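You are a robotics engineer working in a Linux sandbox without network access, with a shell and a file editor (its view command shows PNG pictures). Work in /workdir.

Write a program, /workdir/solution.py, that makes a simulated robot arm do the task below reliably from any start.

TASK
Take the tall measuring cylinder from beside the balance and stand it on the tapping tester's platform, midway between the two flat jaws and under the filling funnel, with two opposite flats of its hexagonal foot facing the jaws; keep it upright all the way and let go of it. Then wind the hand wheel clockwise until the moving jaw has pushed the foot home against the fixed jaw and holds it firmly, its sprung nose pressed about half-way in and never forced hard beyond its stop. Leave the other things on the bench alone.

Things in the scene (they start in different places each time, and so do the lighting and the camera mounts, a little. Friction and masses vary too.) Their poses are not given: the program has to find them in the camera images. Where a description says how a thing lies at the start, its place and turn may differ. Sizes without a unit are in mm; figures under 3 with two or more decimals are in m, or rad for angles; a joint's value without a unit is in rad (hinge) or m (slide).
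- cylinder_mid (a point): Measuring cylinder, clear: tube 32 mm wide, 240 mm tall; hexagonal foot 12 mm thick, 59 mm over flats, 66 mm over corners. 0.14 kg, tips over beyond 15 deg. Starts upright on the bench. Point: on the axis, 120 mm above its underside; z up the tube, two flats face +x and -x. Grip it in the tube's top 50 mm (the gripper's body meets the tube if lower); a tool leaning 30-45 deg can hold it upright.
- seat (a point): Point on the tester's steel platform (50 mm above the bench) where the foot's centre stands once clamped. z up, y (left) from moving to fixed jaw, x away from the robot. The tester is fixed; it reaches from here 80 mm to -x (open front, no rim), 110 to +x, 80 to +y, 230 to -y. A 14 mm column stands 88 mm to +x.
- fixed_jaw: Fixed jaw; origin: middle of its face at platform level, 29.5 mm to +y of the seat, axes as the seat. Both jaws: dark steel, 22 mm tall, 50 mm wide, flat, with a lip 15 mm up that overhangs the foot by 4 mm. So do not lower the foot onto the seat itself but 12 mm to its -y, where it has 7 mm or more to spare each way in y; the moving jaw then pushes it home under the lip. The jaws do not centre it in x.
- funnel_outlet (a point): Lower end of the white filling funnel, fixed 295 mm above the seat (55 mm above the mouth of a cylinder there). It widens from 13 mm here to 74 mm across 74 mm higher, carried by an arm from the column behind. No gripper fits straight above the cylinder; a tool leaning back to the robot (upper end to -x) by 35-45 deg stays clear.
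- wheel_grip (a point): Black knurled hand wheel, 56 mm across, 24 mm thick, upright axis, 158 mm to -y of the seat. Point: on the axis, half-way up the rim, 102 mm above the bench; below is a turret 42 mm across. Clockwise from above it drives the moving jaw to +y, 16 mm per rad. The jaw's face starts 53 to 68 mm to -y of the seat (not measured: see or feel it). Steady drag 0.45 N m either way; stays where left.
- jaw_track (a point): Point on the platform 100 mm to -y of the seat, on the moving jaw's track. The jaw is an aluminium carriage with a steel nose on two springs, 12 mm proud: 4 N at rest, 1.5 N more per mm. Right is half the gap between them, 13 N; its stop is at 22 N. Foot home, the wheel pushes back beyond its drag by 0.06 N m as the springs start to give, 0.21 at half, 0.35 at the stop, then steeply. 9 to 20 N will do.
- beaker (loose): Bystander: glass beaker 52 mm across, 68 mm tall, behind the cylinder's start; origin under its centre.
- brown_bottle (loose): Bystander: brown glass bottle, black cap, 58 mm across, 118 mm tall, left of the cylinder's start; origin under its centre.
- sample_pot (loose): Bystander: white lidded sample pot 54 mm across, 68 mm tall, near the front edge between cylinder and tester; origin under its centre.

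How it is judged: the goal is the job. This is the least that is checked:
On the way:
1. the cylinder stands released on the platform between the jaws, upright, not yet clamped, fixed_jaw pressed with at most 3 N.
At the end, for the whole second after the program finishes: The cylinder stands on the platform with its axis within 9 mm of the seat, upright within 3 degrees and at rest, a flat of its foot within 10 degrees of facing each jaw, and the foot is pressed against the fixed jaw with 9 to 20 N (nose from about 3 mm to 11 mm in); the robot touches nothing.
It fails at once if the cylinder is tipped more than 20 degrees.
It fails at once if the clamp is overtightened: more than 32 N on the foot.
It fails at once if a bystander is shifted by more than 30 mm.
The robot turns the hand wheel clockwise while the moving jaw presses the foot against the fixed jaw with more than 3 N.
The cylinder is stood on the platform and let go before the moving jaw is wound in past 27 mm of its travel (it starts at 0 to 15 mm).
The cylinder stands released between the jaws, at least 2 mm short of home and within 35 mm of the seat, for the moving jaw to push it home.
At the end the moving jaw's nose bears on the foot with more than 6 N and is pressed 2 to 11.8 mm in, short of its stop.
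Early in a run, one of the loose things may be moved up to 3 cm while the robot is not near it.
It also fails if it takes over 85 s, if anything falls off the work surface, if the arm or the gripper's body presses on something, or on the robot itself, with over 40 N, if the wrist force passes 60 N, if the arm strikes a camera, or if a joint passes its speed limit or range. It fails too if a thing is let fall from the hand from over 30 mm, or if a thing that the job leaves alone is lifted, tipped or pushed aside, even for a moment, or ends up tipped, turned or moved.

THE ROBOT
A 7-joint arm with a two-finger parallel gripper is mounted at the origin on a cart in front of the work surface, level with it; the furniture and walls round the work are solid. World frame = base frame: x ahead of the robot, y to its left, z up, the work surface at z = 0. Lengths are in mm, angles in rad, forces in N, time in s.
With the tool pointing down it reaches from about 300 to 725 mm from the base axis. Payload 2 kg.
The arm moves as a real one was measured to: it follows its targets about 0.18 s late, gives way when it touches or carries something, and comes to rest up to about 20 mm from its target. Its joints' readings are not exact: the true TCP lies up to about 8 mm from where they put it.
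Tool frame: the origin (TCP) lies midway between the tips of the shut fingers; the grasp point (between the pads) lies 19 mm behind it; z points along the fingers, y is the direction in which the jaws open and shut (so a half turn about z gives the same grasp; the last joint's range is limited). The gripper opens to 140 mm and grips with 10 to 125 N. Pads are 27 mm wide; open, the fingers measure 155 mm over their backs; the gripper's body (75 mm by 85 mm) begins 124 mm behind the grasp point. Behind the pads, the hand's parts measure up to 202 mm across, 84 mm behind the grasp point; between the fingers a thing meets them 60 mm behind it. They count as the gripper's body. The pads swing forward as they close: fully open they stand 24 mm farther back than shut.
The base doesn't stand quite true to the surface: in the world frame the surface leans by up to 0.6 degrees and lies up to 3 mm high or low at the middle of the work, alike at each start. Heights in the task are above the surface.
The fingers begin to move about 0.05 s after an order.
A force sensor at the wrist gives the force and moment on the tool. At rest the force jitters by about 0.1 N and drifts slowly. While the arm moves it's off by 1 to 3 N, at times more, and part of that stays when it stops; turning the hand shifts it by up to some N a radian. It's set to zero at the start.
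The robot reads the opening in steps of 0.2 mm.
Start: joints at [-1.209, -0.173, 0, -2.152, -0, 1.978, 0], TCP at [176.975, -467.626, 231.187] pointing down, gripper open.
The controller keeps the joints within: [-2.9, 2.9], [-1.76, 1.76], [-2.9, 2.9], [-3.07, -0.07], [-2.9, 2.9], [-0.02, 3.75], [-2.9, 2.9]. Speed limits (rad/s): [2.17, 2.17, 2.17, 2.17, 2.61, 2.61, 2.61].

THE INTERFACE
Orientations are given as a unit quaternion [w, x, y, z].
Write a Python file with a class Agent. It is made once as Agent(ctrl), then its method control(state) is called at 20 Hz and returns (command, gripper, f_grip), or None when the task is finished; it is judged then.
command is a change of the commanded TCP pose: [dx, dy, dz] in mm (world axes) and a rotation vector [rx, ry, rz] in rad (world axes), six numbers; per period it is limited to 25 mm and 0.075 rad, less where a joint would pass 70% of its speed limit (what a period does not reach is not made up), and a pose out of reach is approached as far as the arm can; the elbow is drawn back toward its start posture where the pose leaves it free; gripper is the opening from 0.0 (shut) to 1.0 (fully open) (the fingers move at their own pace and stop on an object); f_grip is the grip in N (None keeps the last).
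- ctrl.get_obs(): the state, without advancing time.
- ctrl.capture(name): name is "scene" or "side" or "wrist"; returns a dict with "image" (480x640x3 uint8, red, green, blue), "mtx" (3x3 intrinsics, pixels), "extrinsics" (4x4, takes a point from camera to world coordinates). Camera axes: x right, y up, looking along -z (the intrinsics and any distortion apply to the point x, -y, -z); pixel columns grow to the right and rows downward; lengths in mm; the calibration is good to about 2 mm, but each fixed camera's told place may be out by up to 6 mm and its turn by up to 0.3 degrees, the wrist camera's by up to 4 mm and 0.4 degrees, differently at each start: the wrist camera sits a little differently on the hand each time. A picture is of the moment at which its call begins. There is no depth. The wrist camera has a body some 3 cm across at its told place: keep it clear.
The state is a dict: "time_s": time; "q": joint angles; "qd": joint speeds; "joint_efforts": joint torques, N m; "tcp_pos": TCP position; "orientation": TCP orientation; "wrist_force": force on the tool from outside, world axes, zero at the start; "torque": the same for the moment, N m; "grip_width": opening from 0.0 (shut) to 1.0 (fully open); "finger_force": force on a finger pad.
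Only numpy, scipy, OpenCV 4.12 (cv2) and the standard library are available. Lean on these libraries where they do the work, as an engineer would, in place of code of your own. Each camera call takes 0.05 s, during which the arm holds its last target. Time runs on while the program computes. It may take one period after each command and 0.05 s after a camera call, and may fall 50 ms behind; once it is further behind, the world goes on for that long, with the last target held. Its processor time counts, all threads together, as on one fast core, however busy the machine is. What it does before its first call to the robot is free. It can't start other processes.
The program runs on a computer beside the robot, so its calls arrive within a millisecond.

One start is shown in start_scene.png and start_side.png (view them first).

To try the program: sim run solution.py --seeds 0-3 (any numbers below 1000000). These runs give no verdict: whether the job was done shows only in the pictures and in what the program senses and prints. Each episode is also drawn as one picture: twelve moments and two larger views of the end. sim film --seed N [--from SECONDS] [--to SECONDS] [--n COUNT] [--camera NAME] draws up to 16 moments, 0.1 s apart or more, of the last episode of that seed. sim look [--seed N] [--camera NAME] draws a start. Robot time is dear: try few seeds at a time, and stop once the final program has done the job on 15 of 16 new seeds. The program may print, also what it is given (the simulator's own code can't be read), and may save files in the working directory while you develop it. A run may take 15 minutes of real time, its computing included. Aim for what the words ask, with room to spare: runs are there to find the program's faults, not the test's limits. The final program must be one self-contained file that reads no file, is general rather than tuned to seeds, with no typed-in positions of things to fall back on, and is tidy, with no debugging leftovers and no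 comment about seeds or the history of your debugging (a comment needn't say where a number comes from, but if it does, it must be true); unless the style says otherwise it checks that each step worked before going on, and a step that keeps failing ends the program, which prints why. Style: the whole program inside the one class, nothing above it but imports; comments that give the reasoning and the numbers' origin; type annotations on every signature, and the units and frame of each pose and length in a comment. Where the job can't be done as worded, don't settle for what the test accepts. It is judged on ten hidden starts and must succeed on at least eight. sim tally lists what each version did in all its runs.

View /workdir/start_scene.png

View /workdir/start_side.png

```bash
cd /workdir; ls -la; sim --help; nproc; python3 -c "import cv2,scipy,numpy;print(cv2.__version__,scipy.__version__,numpy.__version__)"
```

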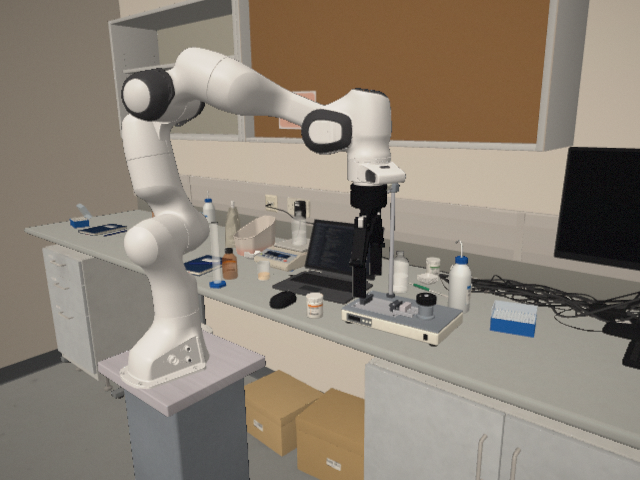

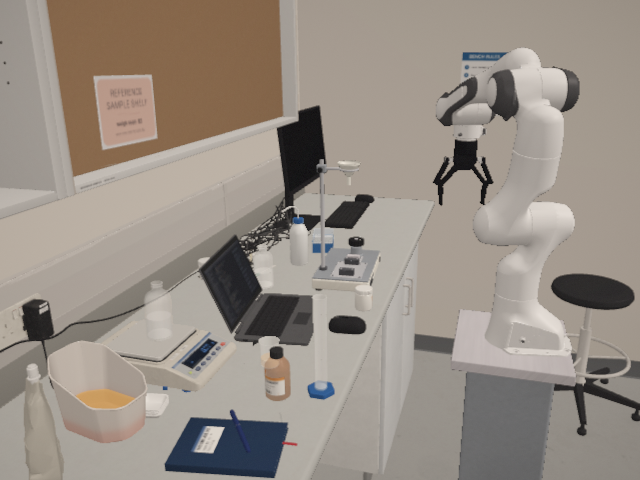

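```text
total 748
drwxr-xr-x  3 agent agent   4096 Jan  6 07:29 .
drwxr-xr-x 23 root  root    4096 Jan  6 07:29 ..
drwxr-xr-x  2 agent agent   4096 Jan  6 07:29 pics
-rw-r--r--  1 agent agent 421876 Jan  1  1970 start_scene.png
-rw-r--r--  1 agent agent 330312 Jan  1  1970 start_side.png
usage: sim [-h] {run,look,film,tally} ...

positional arguments:
  {run,look,film,tally}

options:
  -h, --help            show this help message and exit
4
4.12.0 1.16.1 2.3.5
```

```bash
cd /workdir; sim run --help; sim look --help; sim film --help; sim tally; ls pics
cat > p0.py <<'E'
import numpy as np, cv2, pickle
np.set_printoptions(precision=4,suppress=True,linewidth=150)
class Agent:
    def __init__(s,ctrl):
        s.c=ctrl
    def control(s,st):
        print(st)
        d={}
        for n in ['scene','side','wrist']:
            d[n]=s.c.capture(n); print(n,d[n].keys(),d[n]['mtx'],d[n]['extrinsics'],sep='\n')
        import os,glob
        k=len(glob.glob('d0/*.pkl'))
        pickle.dump((st,d),open(f'd0/{k}.pkl','wb'))
        return None
E
mkdir -p d0; time sim run p0.py --seeds 0-5
```

```text
usage: sim run [-h] [--seeds SEEDS] [--film] program

positional arguments:
  program

options:
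  -h, --help     show this help message and exit
  --seeds SEEDS
  --film
usage: sim look [-h] [--seed SEED] [--camera CAMERA]

options:
  -h, --help       show this help message and exit
  --seed SEED
  --camera CAMERA
usage: sim film [-h] [--seed SEED] [--from START] [--to STOP] [--n N]
                [--camera CAMERA]

options:
  -h, --help       show this help message and exit
  --seed SEED
  --from START
  --to STOP
  --n N
  --camera CAMERA
no runs yet
seed 0: ran (1.45 s)
  peaks (forces smoothed over 0.04 s; joint_speed as a share of its limit): {'wrist_N': 0.06, 'joint_speed': 0.0}
  printed:
    {'time_s': 0.0, 'q': array([-1.209 , -0.1738,  0.    , -2.1546, -0.    ,  1.9783,  0.    ]), 'qd': array([-0.0016, -0.0008, -0.0013, -0.0009,  0.0005,  0.0025,  0.0004]), 'joint_efforts': array([ -0.0923, -25.459 ,  -0.2326,  24.3026,   0.6495,   2.6847,   0.038 ]), 'tcp_pos': array([ 176.5485, -466.495 ,  230.0003]), 'orientation': array([-0.0007,  0.8228, -0.5684, -0.001 ]), 'wrist_force': array([0., 0., 0.]), 'torque': array([-0.0022, -0.0014, -0.0033]), 'finger_force': 0.0, 'grip_width': 0.9993785714285714}
    scene
    dict_keys(['image', 'mtx', 'extrinsics'])
    [[495.079    0.     315.6748]
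     [  0.     495.079  242.2299]
     [  0.       0.       1.    ]]
    [[    0.6492     0.2057    -0.7323  -655.9721]
     [   -0.7596     0.1241    -0.6385 -1056.7745]
     [   -0.0405     0.9707     0.2368   589.8573]
     [    0.         0.         0.         1.    ]]
    side
    dict_keys(['image', 'mtx', 'extrinsics'])
    [[566.9851   0.     330.1944]
     [  0.     566.9851 240.7275]
     [  0.       0.       1.    ]]
    [[  -0.9582    0.0817   -0.2741   63.3356]
     [  -0.2856   -0.3236    0.9021 1472.6807]
     [  -0.015     0.9426    0.3334  763.5749]
     [   0.        0.        0.        1.    ]]
    wrist
    dict_keys(['image', 'mtx', 'extrinsics'])
    [[388.2303   0.     319.8357]
     [  0.     388.2303 242.2014]
     [  0.       0.       1.    ]]
    [[   0.9352   -0.3438   -0.0848  149.1505]
     [   0.3541    0.9081    0.2237 -391.097 ]
     [   0.0001   -0.2392    0.971   454.367 ]
     [   0.        0.        0.        1.    ]]
seed 1: ran (1.45 s)
  peaks (forces smoothed over 0.04 s; joint_speed as a share of its limit): {'wrist_N': 0.06, 'joint_speed': 0.0}
  printed:
    {'time_s': 0.0, 'q': array([-1.209 , -0.1738,  0.    , -2.1546,  0.    ,  1.9783, -0.    ]), 'qd': array([-0.0013, -0.0003,  0.0015,  0.0004,  0.0007,  0.0014,  0.0008]), 'joint_efforts': array([ -0.0877, -25.4246,  -0.2161,  24.3436,   0.6802,   2.6979,   0.0375]), 'tcp_pos': array([ 176.5487, -466.4962,  229.9982]), 'orientation': array([-0.0007,  0.8228, -0.5683, -0.001 ]), 'wrist_force': array([0., 0., 0.]), 'torque': array([ 0.0033, -0.0076,  0.0022]), 'finger_force': 0.0, 'grip_width': 0.9993785714285714}
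    scene
    dict_keys(['image', 'mtx', 'extrinsics'])
    [[495.079    0.     315.6748]
     [  0.     495.079  242.2299]
     [  0.       0.       1.    ]]
    [[    0.6533     0.1883    -0.7333  -639.7958]
     [   -0.757      0.1463    -0.6369 -1038.4176]
     [   -0.0127     0.9711     0.2382   592.6832]
     [    0.         0.         0.         1.    ]]
    side
    dict_keys(['image', 'mtx', 'extrinsics'])
    [[566.9851   0.     330.1944]
     [  0.     566.9851 240.7275]
     [  0.       0.       1.    ]]
    [[  -0.9621    0.0873   -0.2583   80.9616]
     [  -0.2725   -0.3376    0.901  1477.4358]
     [  -0.0085    0.9372    0.3486  786.794 ]
     [   0.        0.        0.        1.    ]]
    wrist
    dict_keys(['image', 'mtx', 'extrinsics'])
    [[388.2303   0.     319.8357]
     [  0.     388.2303 242.2014]
     [  0.       0.       1.    ]]
    [[   0.9352   -0.3438   -0.0848  149.1517]
     [   0.3541    0.9081    0.2237 -391.0966]
     [   0.0001   -0.2392    0.971   454.3611]
     [   0.        0.        0.        1.    ]]
seed 2: ran (1.45 s)
  peaks (forces smoothed over 0.04 s; joint_speed as a share of its limit): {'wrist_N': 0.06, 'joint_speed': 0.0}
  printed:
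    {'time_s': 0.0, 'q': array([-1.209 , -0.1738,  0.    , -2.1546, -0.    ,  1.9783,  0.    ]), 'qd': array([ 0.0008,  0.0003,  0.0008, -0.002 ,  0.0005,  0.0006,  0.0004]), 'joint_efforts': array([ -0.093 , -25.4562,  -0.2675,  24.3022,   0.659 ,   2.687 ,   0.0008]), 'tcp_pos': array([ 176.5512, -466.4973,  229.9996]), 'orientation': array([-0.0007,  0.8228, -0.5683, -0.001 ]), 'wrist_force': array([0., 0., 0.]), 'torque': array([ 0.0008,  0.0043, -0.0024]), 'finger_force': 0.0, 'grip_width': 0.9993785714285714}
    scene
    dict_keys(['image', 'mtx', 'extrinsics'])
    [[495.079    0.     315.6748]
     [  0.     495.079  242.2299]
     [  0.       0.       1.    ]]
    [[    0.6546     0.1864    -0.7327  -660.6208]
     [   -0.756      0.1543    -0.6362 -1057.162 ]
     [   -0.0056     0.9703     0.2419   598.4547]
     [    0.         0.         0.         1.    ]]
    side
    dict_keys(['image', 'mtx', 'extrinsics'])
    [[566.9851   0.     330.1944]
     [  0.     566.9851 240.7275]
     [  0.       0.       1.    ]]
    [[  -0.9574    0.0757   -0.2786   86.0314]
     [  -0.2875   -0.3353    0.8972 1472.4335]
     [  -0.0255    0.9391    0.3428  781.8203]
     [   0.        0.        0.        1.    ]]
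    wrist
    dict_keys(['image', 'mtx', 'extrinsics'])
    [[388.2303   0.     319.8357]
     [  0.     388.2303 242.2014]
     [  0.       0.       1.    ]]
    [[   0.9352   -0.3438   -0.0848  149.1507]
     [   0.3541    0.9081    0.2237 -391.0888]
     [   0.0001   -0.2392    0.971   454.3548]
     [   0.        0.        0.        1.    ]]
seed 3: ran (1.45 s)
  peaks (forces smoothed over 0.04 s; joint_speed as a share of its limit): {'wrist_N': 0.06, 'joint_speed': 0.0}
  printed:
    {'time_s': 0.0, 'q': array([-1.209 , -0.1738, -0.    , -2.1546,  0.    ,  1.9783,  0.    ]), 'qd': array([ 0.0001,  0.0006, -0.0004, -0.0016, -0.0002, -0.0006,  0.0002]), 'joint_efforts': array([ -0.058 , -25.4415,  -0.2495,  24.2708,   0.6581,   2.707 ,   0.0447]), 'tcp_pos': array([ 176.55  , -466.4963,  229.9994]), 'orientation': array([-0.0007,  0.8228, -0.5684, -0.001 ]), 'wrist_force': array([0., 0., 0.]), 'torque': array([-0.0022, -0.0031, -0.0047]), 'finger_force': 0.0, 'grip_width': 0.9993785714285714}
    scene
    dict_keys(['image', 'mtx', 'extrinsics'])
    [[495.079    0.     315.6748]
     [  0.     495.079  242.2299]
     [  0.       0.       1.    ]]
    [[    0.6678     0.1663    -0.7255  -651.0597]
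     [   -0.7441     0.1718    -0.6456 -1045.5298]
     [    0.0173     0.971      0.2385   602.8195]
     [    0.         0.         0.         1.    ]]
    side
    dict_keys(['image', 'mtx', 'extrinsics'])
    [[566.9851   0.     330.1944]
     [  0.     566.9851 240.7275]
     [  0.       0.       1.    ]]
    [[  -0.9503    0.1297   -0.2831   62.9778]
     [  -0.3103   -0.3207    0.8949 1470.0103]
     [   0.0253    0.9382    0.345   778.5353]
     [   0.        0.        0.        1.    ]]
    wrist
    dict_keys(['image', 'mtx', 'extrinsics'])
    [[388.2303   0.     319.8357]
     [  0.     388.2303 242.2014]
     [  0.       0.       1.    ]]
    [[   0.9352   -0.3438   -0.0848  149.1506]
     [   0.3541    0.9081    0.2237 -391.0945]
     [   0.0001   -0.2392    0.971   454.3634]
     [   0.        0.        0.        1.    ]]
seed 4: ran (1.45 s)
  peaks (forces smoothed over 0.04 s; joint_speed as a share of its limit): {'wrist_N': 0.06, 'joint_speed': 0.0}
  printed:
    {'time_s': 0.0, 'q': array([-1.209 , -0.1738,  0.    , -2.1546,  0.    ,  1.9783, -0.    ]), 'qd': array([-0.0005, -0.0009, -0.0008, -0.0006,  0.0003, -0.    ,  0.0002]), 'joint_efforts': array([ -0.0806, -25.4841,  -0.2621,  24.3085,   0.6424,   2.7323,  -0.0075]), 'tcp_pos': array([ 176.5501, -466.4971,  230.0002]), 'orientation': array([-0.0007,  0.8228, -0.5683, -0.001 ]), 'wrist_force': array([0., 0., 0.]), 'torque': array([ 0.0087, -0.0062,  0.0093]), 'finger_force': 0.0, 'grip_width': 0.9993785714285714}
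    scene
    dict_keys(['image', 'mtx', 'extrinsics'])
    [[495.079    0.     315.6748]
     [  0.     495.079  242.2299]
     [  0.       0.       1.    ]]
    [[    0.651      0.1992    -0.7325  -645.0747]
     [   -0.759      0.1659    -0.6296 -1034.1823]
     [   -0.0039     0.9658     0.2592   614.14  ]
     [    0.         0.         0.         1.    ]]
    side
    dict_keys(['image', 'mtx', 'extrinsics'])
    [[566.9851   0.     330.1944]
     [  0.     566.9851 240.7275]
     [  0.       0.       1.    ]]
    [[  -0.9521    0.1246   -0.2794   70.9291]
     [  -0.3049   -0.3136    0.8993 1478.7056]
     [   0.0245    0.9413    0.3366  787.9475]
     [   0.        0.        0.        1.    ]]
    wrist
    dict_keys(['image', 'mtx', 'extrinsics'])
    [[388.2303   0.     319.8357]
     [  0.     388.2303 242.2014]
     [  0.       0.       1.    ]]
    [[   0.9352   -0.3438   -0.0848  149.1525]
     [   0.3541    0.9081    0.2237 -391.0991]
     [   0.0001   -0.2392    0.971   454.3608]
     [   0.        0.        0.        1.    ]]
seed 5: ran (1.45 s)
  peaks (forces smoothed over 0.04 s; joint_speed as a share of its limit): {'wrist_N': 0.06, 'joint_speed': 0.0}
  printed:
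    {'time_s': 0.0, 'q': array([-1.209 , -0.1738,  0.    , -2.1547,  0.    ,  1.9783, -0.    ]), 'qd': array([-0.0008, -0.0015,  0.0003, -0.0009,  0.0004, -0.0016, -0.0007]), 'joint_efforts': array([ -0.0663, -25.4924,  -0.2306,  24.255 ,   0.6362,   2.6785,   0.0521]), 'tcp_pos': array([ 176.5489, -466.4935,  229.9982]), 'orientation': array([-0.0007,  0.8228, -0.5683, -0.001 ]), 'wrist_force': array([0., 0., 0.]), 'torque': array([-0.0007,  0.002 ,  0.0031]), 'finger_force': 0.0, 'grip_width': 0.9993785714285714}
    scene
    dict_keys(['image', 'mtx', 'extrinsics'])
    [[495.079    0.     315.6748]
     [  0.     495.079  242.2299]
     [  0.       0.       1.    ]]
    [[    0.6471     0.1867    -0.7392  -650.9562]
     [   -0.7621     0.13      -0.6343 -1028.7692]
     [   -0.0223     0.9738     0.2264   592.6201]
     [    0.         0.         0.         1.    ]]
    side
    dict_keys(['image', 'mtx', 'extrinsics'])
    [[566.9851   0.     330.1944]
     [  0.     566.9851 240.7275]
     [  0.       0.       1.    ]]
    [[  -0.9617    0.0756   -0.2635   92.8938]
     [  -0.2733   -0.3399    0.8999 1468.2241]
     [  -0.0216    0.9374    0.3476  771.5521]
     [   0.        0.        0.        1.    ]]
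    wrist
    dict_keys(['image', 'mtx', 'extrinsics'])
    [[388.2303   0.     319.8357]
     [  0.     388.2303 242.2014]
     [  0.       0.       1.    ]]
    [[   0.9352   -0.3438   -0.0848  149.1499]
     [   0.3541    0.9081    0.2237 -391.0888]
     [   0.0001   -0.2392    0.971   454.3585]
     [   0.        0.        0.        1.    ]]
6 run

real	0m11.774s
user	0m0.026s
sys	0m0.004s
```

```bash
cd /workdir; cat > v.py <<'E'
import pickle,cv2,numpy as np
from scipy.spatial.transform import Rotation as R
np.set_printoptions(precision=4,suppress=True,linewidth=150)
rows=[];r2=[]
for k in range(6):
    st,d=pickle.load(open(f'd0/{k}.pkl','rb'))
    rows.append(cv2.resize(d['side']['image'][140:440,220:420],None,fx=2.5,fy=2.5,interpolation=cv2.INTER_CUBIC))
    r2.append(cv2.resize(d['scene']['image'][170:370,180:480],None,fx=2.2,fy=2.2,interpolation=cv2.INTER_CUBIC))
cv2.imwrite('a.png',np.vstack([np.hstack(rows[:3]),np.hstack(rows[3:])])[...,::-1])
cv2.imwrite('b.png',np.vstack([np.hstack(r2[:2]),np.hstack(r2[2:4]),np.hstack(r2[4:])])[...,::-1])
cv2.imwrite('c.png',d['wrist']['image'][...,::-1])
T=np.eye(4);T[:3,:3]=R.from_quat(st['orientation'],scalar_first=True).as_matrix();T[:3,3]=st['tcp_pos']
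print(T,np.linalg.inv(T)@d['wrist']['extrinsics'],sep='\n')
E
python3 v.py; ls pics
```

View /workdir/a.png

View /workdir/b.png

View /workdir/c.png

```text
[[   0.354    -0.9353   -0.0009  176.5501]
 [  -0.9353   -0.354     0.0023 -466.4971]
 [  -0.0025   -0.       -1.      230.0002]
 [   0.        0.        0.        1.    ]]
[[  -0.0001   -0.9704   -0.2417  -80.7763]
 [  -1.        0.0001    0.0001   -1.0643]
 [  -0.0001    0.2417   -0.9704 -224.1589]
 [   0.        0.        0.        1.    ]]
```

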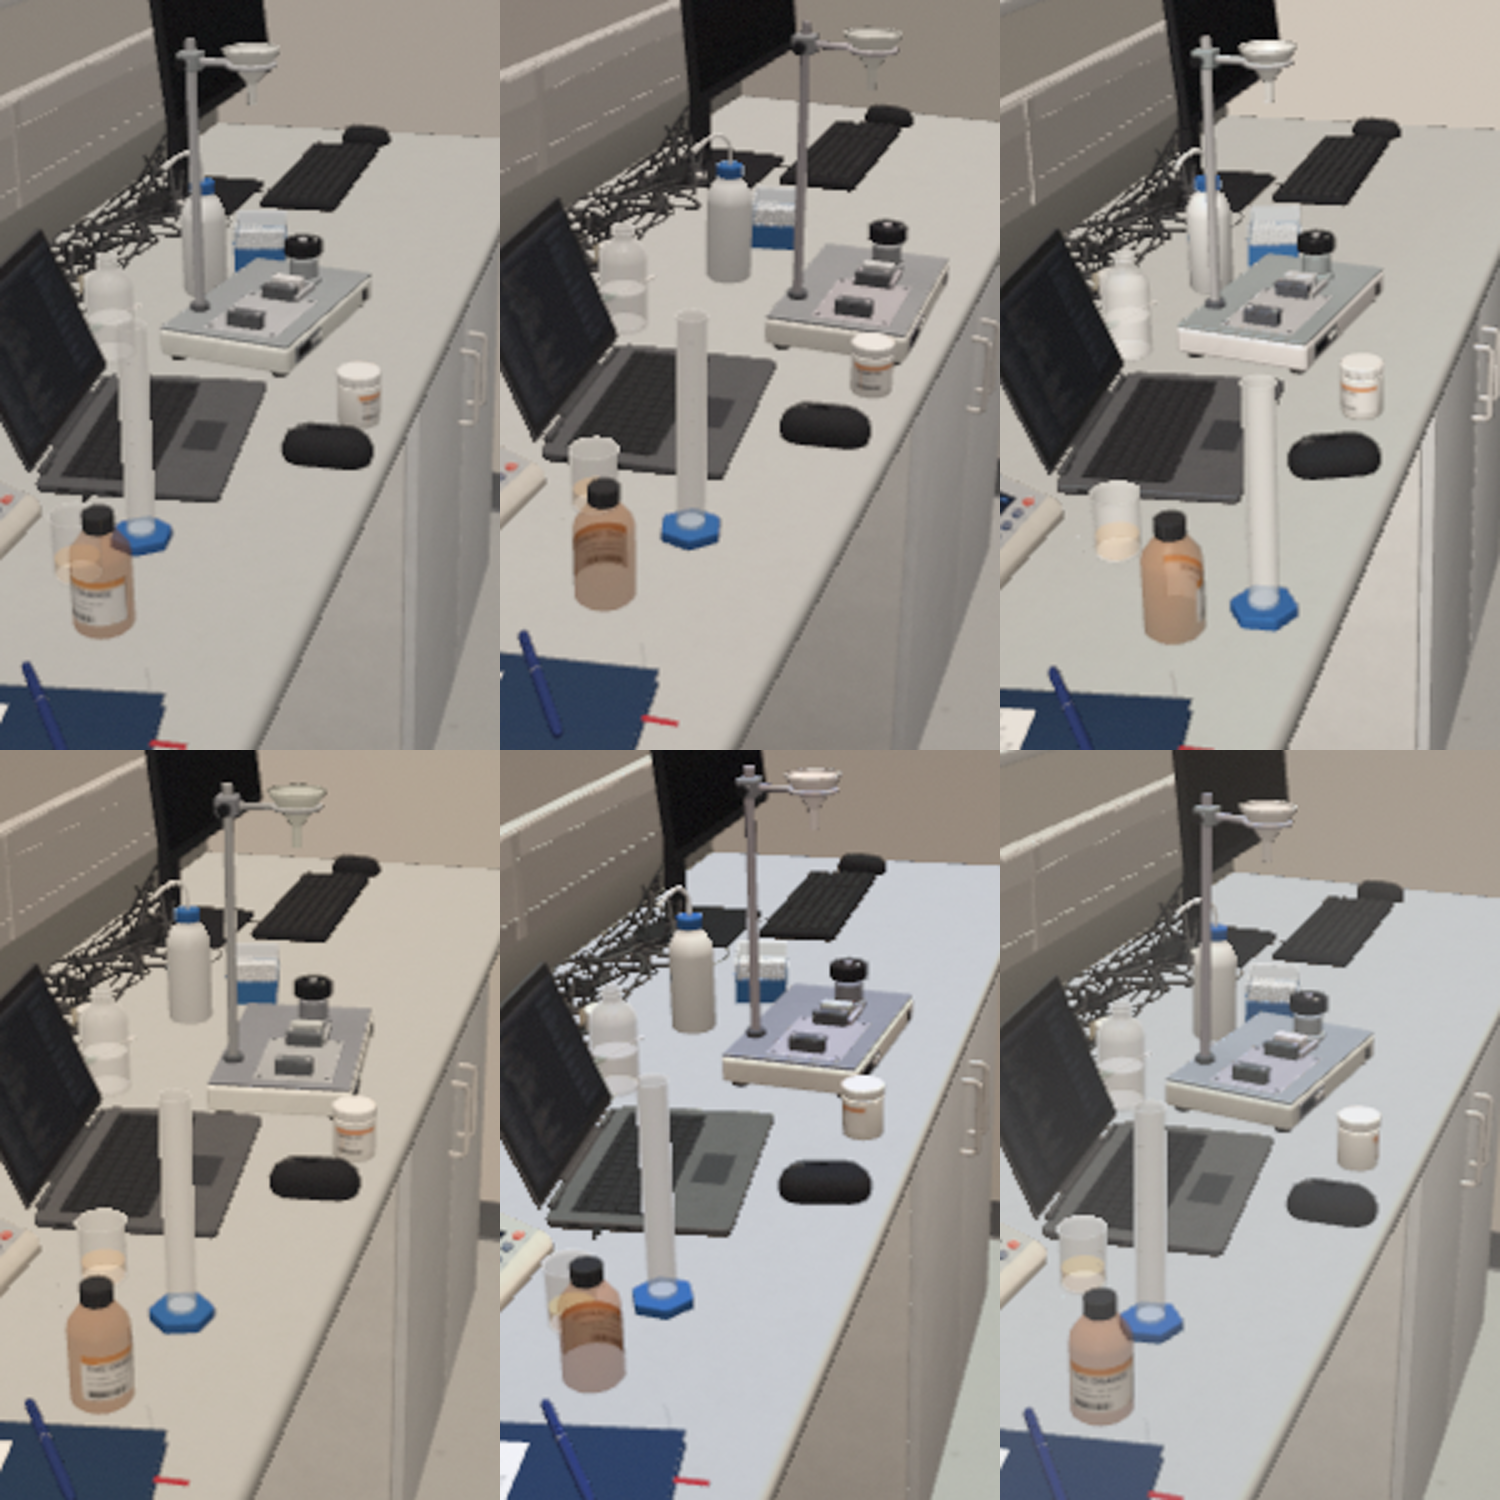

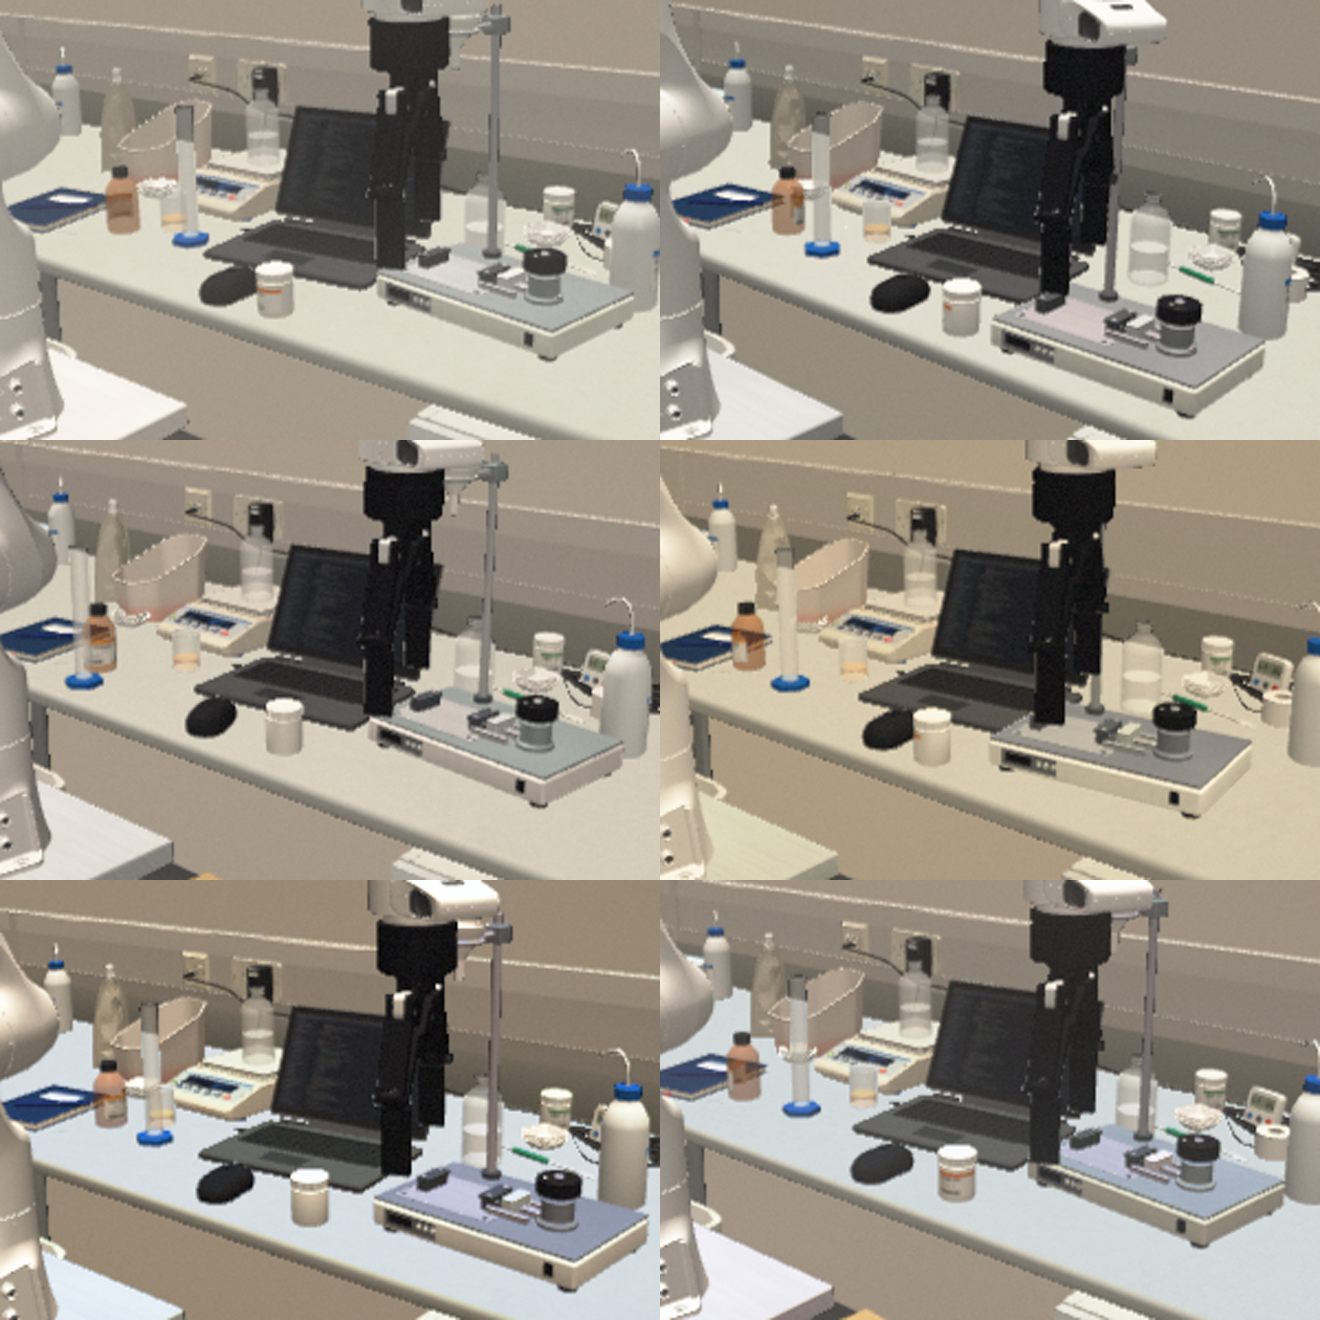

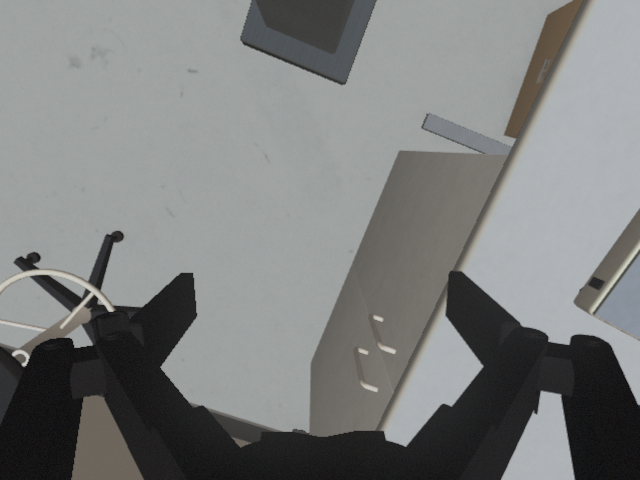

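```bash
cd /workdir; cat > v.py <<'E'
import pickle,cv2,numpy as np
np.set_printoptions(precision=1,suppress=True,linewidth=150)
def back(c,uv,z):
    K,T=c['mtx'],c['extrinsics'];d=T[:3,:3]@np.array([(uv[0]-K[0,2])/K[0,0],-(uv[1]-K[1,2])/K[1,1],-1]);return T[:3,3]+d*(z-T[2,3])/d[2]
for k in range(6):
    st,d=pickle.load(open(f'd0/{k}.pkl','rb'))
    for n in ['side','scene']:
        c=d[n];hsv=cv2.cvtColor(c['image'],cv2.COLOR_RGB2HSV)
        for nm,m,z in [('blue',cv2.inRange(hsv,(98,120,70),(118,255,255)),8),('dark',(hsv[...,2]<55).astype('u1'),102)]:
            _,_,s,ce=cv2.connectedComponentsWithStats(m)
            for a,b in zip(s[1:],ce[1:]):
                p=back(c,b,z)
                if a[4]>25 and 250<np.hypot(*p[:2])<850 and p[0]>200: print(k,n,nm,a,p,np.median(hsv[a[1]:a[1]+a[3],a[0]:a[0]+a[2]].reshape(-1,3),0))
E
python3 v.py
```

```text
0 side blue [201 340  10   9  53] [772.2 297.7   8. ] [109. 124.  91.]
0 side blue [267 348  21  14 144] [561.1 299.9   8. ] [107. 113. 156.]
0 side blue [ 165  406  120   59 3084] [537.3 628.1   8. ] [108. 118.  83.]
0 side dark [ 200  232   67   95 3161] [798.7  62.4 102. ] [21. 18. 48.]
0 side dark [334 235  14   8  92] [ 578.  -344.7  102. ] [120.   14.5  30. ]
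0 side dark [280 293  19  35 349] [575.  198.8 102. ] [ 8. 11. 52.]
0 side dark [245 298  24  34 420] [610.  296.8 102. ] [10. 11. 51.]
0 side dark [333 310  36  18 515] [389.  233.7 102. ] [21. 12. 43.]
0 side dark [253 343  12  11  97] [554.4 432.1 102. ] [10.  13.5 46. ]
0 side dark [183 346  25  18 139] [685.1 487.3 102. ] [110.   43.5  92. ]
0 scene blue [259 276  15   5  47] [596.6 297.5   8. ] [108. 136. 179.]
1 side blue [202 326  11   9  49] [788.8 268.4   8. ] [109. 119.  94.]
1 side blue [285 346  22  14 197] [519.4 293.3   8. ] [106. 159. 163.]
1 side blue [228 393  11  14  55] [579.8 529.    8. ] [110.5  86.5 108. ]
1 side blue [211 405  71  33 926] [519.5 582.9   8. ] [108. 119.  87.]
1 side blue [242 445  11   8  27] [478.7 657.3   8. ] [108.  119.   87.5]
1 side blue [253 444  14  10  47] [455.3 648.6   8. ] [108. 119.  88.]
1 side dark [ 206  220   60   95 3069] [818.   26.4 102. ] [19. 19. 48.]
1 side dark [368 229  14   9  96] [ 494.5 -417.6  102. ] [150.  18.  31.]
1 side dark [363 250  12   5  36] [ 465.5 -228.3  102. ] [ 6.  8. 54.]
1 side dark [354 261  14   6  42] [ 465.4 -122.1  102. ] [75.   9.  54.5]
1 side dark [ 249  281   41   41 1008] [610.4 218.7 102. ] [10. 14. 52.]
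1 side dark [332 302  36  17 503] [408.3 194.1 102. ] [18. 15. 42.]
1 side dark [186 332  24  17 135] [701.1 461.  102. ] [111.   45.   86.5]
1 side dark [255 335  12   8  74] [562.8 408.8 102. ] [10. 17. 36.]
1 scene blue [246 280  15   7  70] [513.7 301.    8. ] [106. 171. 172.]
1 scene dark [276 294  26  18 320] [ 284.  -115.6  102. ] [25. 17. 43.]
1 scene dark [406 305  20  13 189] [ 481.1 -408.5  102. ] [120.  18.  39.]
1 scene dark [337 322  11   7  43] [ 266.4 -322.9  102. ] [120.  14.  44.]
2 side blue [209 341  11   9  54] [785.  294.5   8. ] [109. 125.  89.]
2 side blue [313 376  26  16 240] [442.5 394.4   8. ] [106. 157. 159.]
2 side blue [ 177  408  118   66 4199] [546.1 639.1   8. ] [108. 120.  86.]
2 side dark [ 209  231   64   97 3124] [812.8  57.1 102. ] [21. 19. 47.]
2 side dark [339 233  14   9  92] [ 595.6 -352.4  102. ] [30.  12.5 35.5]
2 side dark [ 253  292   53   41 1287] [609.5 243.9 102. ] [ 8. 13. 51.]
2 side dark [336 314  36  18 522] [409.7 251.7 102. ] [105.  11.  47.]
2 side dark [282 348  12   8  64] [519.4 424.6 102. ] [10. 14. 50.]
2 scene blue [210 276  17   7  72] [446.6 398.8   8. ] [106. 159. 165.]
2 scene dark [265 287  22  18 281] [285.8 -80.7 102. ] [23. 20. 39.]
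2 scene dark [415 286  19  12 163] [ 585.3 -395.1  102. ] [50. 20. 33.]
2 scene dark [353 302   9   6  32] [ 380.1 -302.8  102. ] [15. 22. 40.]
3 side blue [200 334  11   9  57] [779.7 276.7   8. ] [109. 124.  96.]
3 side blue [280 358  25  15 211] [506.2 346.5   8. ] [106. 154. 157.]
3 side blue [231 400   9  14  48] [575.9 532.2   8. ] [112. 107. 104.]
3 side blue [236 415  15  27 149] [528.8 589.9   8. ] [108. 114.  83.]
3 side dark [ 200  226   60   95 3004] [807.2  41.8 102. ] [18. 26. 46.]
3 side dark [338 231  14   9  97] [ 554.5 -357.6  102. ] [16. 19. 31.]
3 side dark [245 286  39  41 933] [608.5 234.6 102. ] [13. 24. 53.]
3 side dark [328 303  36  17 495] [406.4 203.7 102. ] [10. 22. 44.]
3 side dark [185 341  23  17 131] [695.5 467.2 102. ] [110.  51.  74.]
3 side dark [252 355  13   8  81] [538.8 473.  102. ] [11. 27. 41.]
3 scene blue [231 277  17   7  72] [519.9 356.7   8. ] [105. 161. 158.]
3 scene dark [216 244   7   5  26] [581.3 545.8 102. ] [16. 38. 49.]
3 scene dark [440 277  14  10  33] [ 734.3 -378.8  102. ] [ 19.5  48.  115. ]
3 scene dark [405 290  19  12 179] [ 554.8 -370.7  102. ] [30.  24.5 31. ]
3 scene dark [273 293  22  17 292] [ 289.2 -111.3  102. ] [20. 30. 40.]
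3 scene dark [337 312  12   6  44] [ 314.2 -298.3  102. ] [19. 26. 43.]
4 side blue [205 334  11  10  60] [780.7 282.    8. ] [109.  125.   85.5]
4 side blue [273 352  24  16 216] [549.1 335.7   8. ] [108. 155. 188.]
4 side blue [ 174  401  119   60 4350] [542.7 619.1   8. ] [110. 137. 104.]
4 side dark [352 225  14   8  82] [ 534.8 -405.8  102. ] [147.5  20.   29. ]
4 side dark [ 204  226   60   95 2908] [806.6  51.2 102. ] [110.  14.  52.]
4 side dark [346 246  12   4  33] [ 514.7 -217.9  102. ] [ 8.  14.5 53. ]
4 side dark [336 256  14   5  43] [ 520.  -122.7  102. ] [ 9. 15. 54.]
4 side dark [250 287  25  38 185] [632.8 253.3 102. ] [45.  5. 58.]
4 side dark [332 305  36  17 477] [409.1 230.9 102. ] [115.  18.  46.]
4 side dark [190 340  23  19 143] [696.7 473.5 102. ] [108.  54. 100.]
4 side dark [248 347  13   8  76] [573.7 454.6 102. ] [10. 20. 36.]
4 scene blue [243 284  15   6  68] [544.5 330.2   8. ] [107. 193. 200.]
4 scene dark [270 298  42  19 336] [ 284.2 -101.1  102. ] [103.  16.  84.]
4 scene dark [370 303  13   8  46] [ 442.4 -307.4  102. ] [108.5  21.   62. ]
4 scene dark [424 302  20  13 195] [ 523.8 -440.3  102. ] [110.   23.   40.5]
4 scene dark [356 321  11   8  44] [ 313.9 -346.2  102. ] [18. 34. 54.]
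5 side blue [269 362  23  12 127] [543.7 344.4   8. ] [108.5 107.5 184. ]
5 scene blue [236 271  17   6  64] [539.1 346.5   8. ] [109.  131.  190.5]
5 scene dark [416 288  18  10 108] [ 572.7 -399.9  102. ] [60.   9.5 51. ]
5 scene dark [274 296  21  11  60] [ 267.9 -139.3  102. ] [23. 10. 59.]
```

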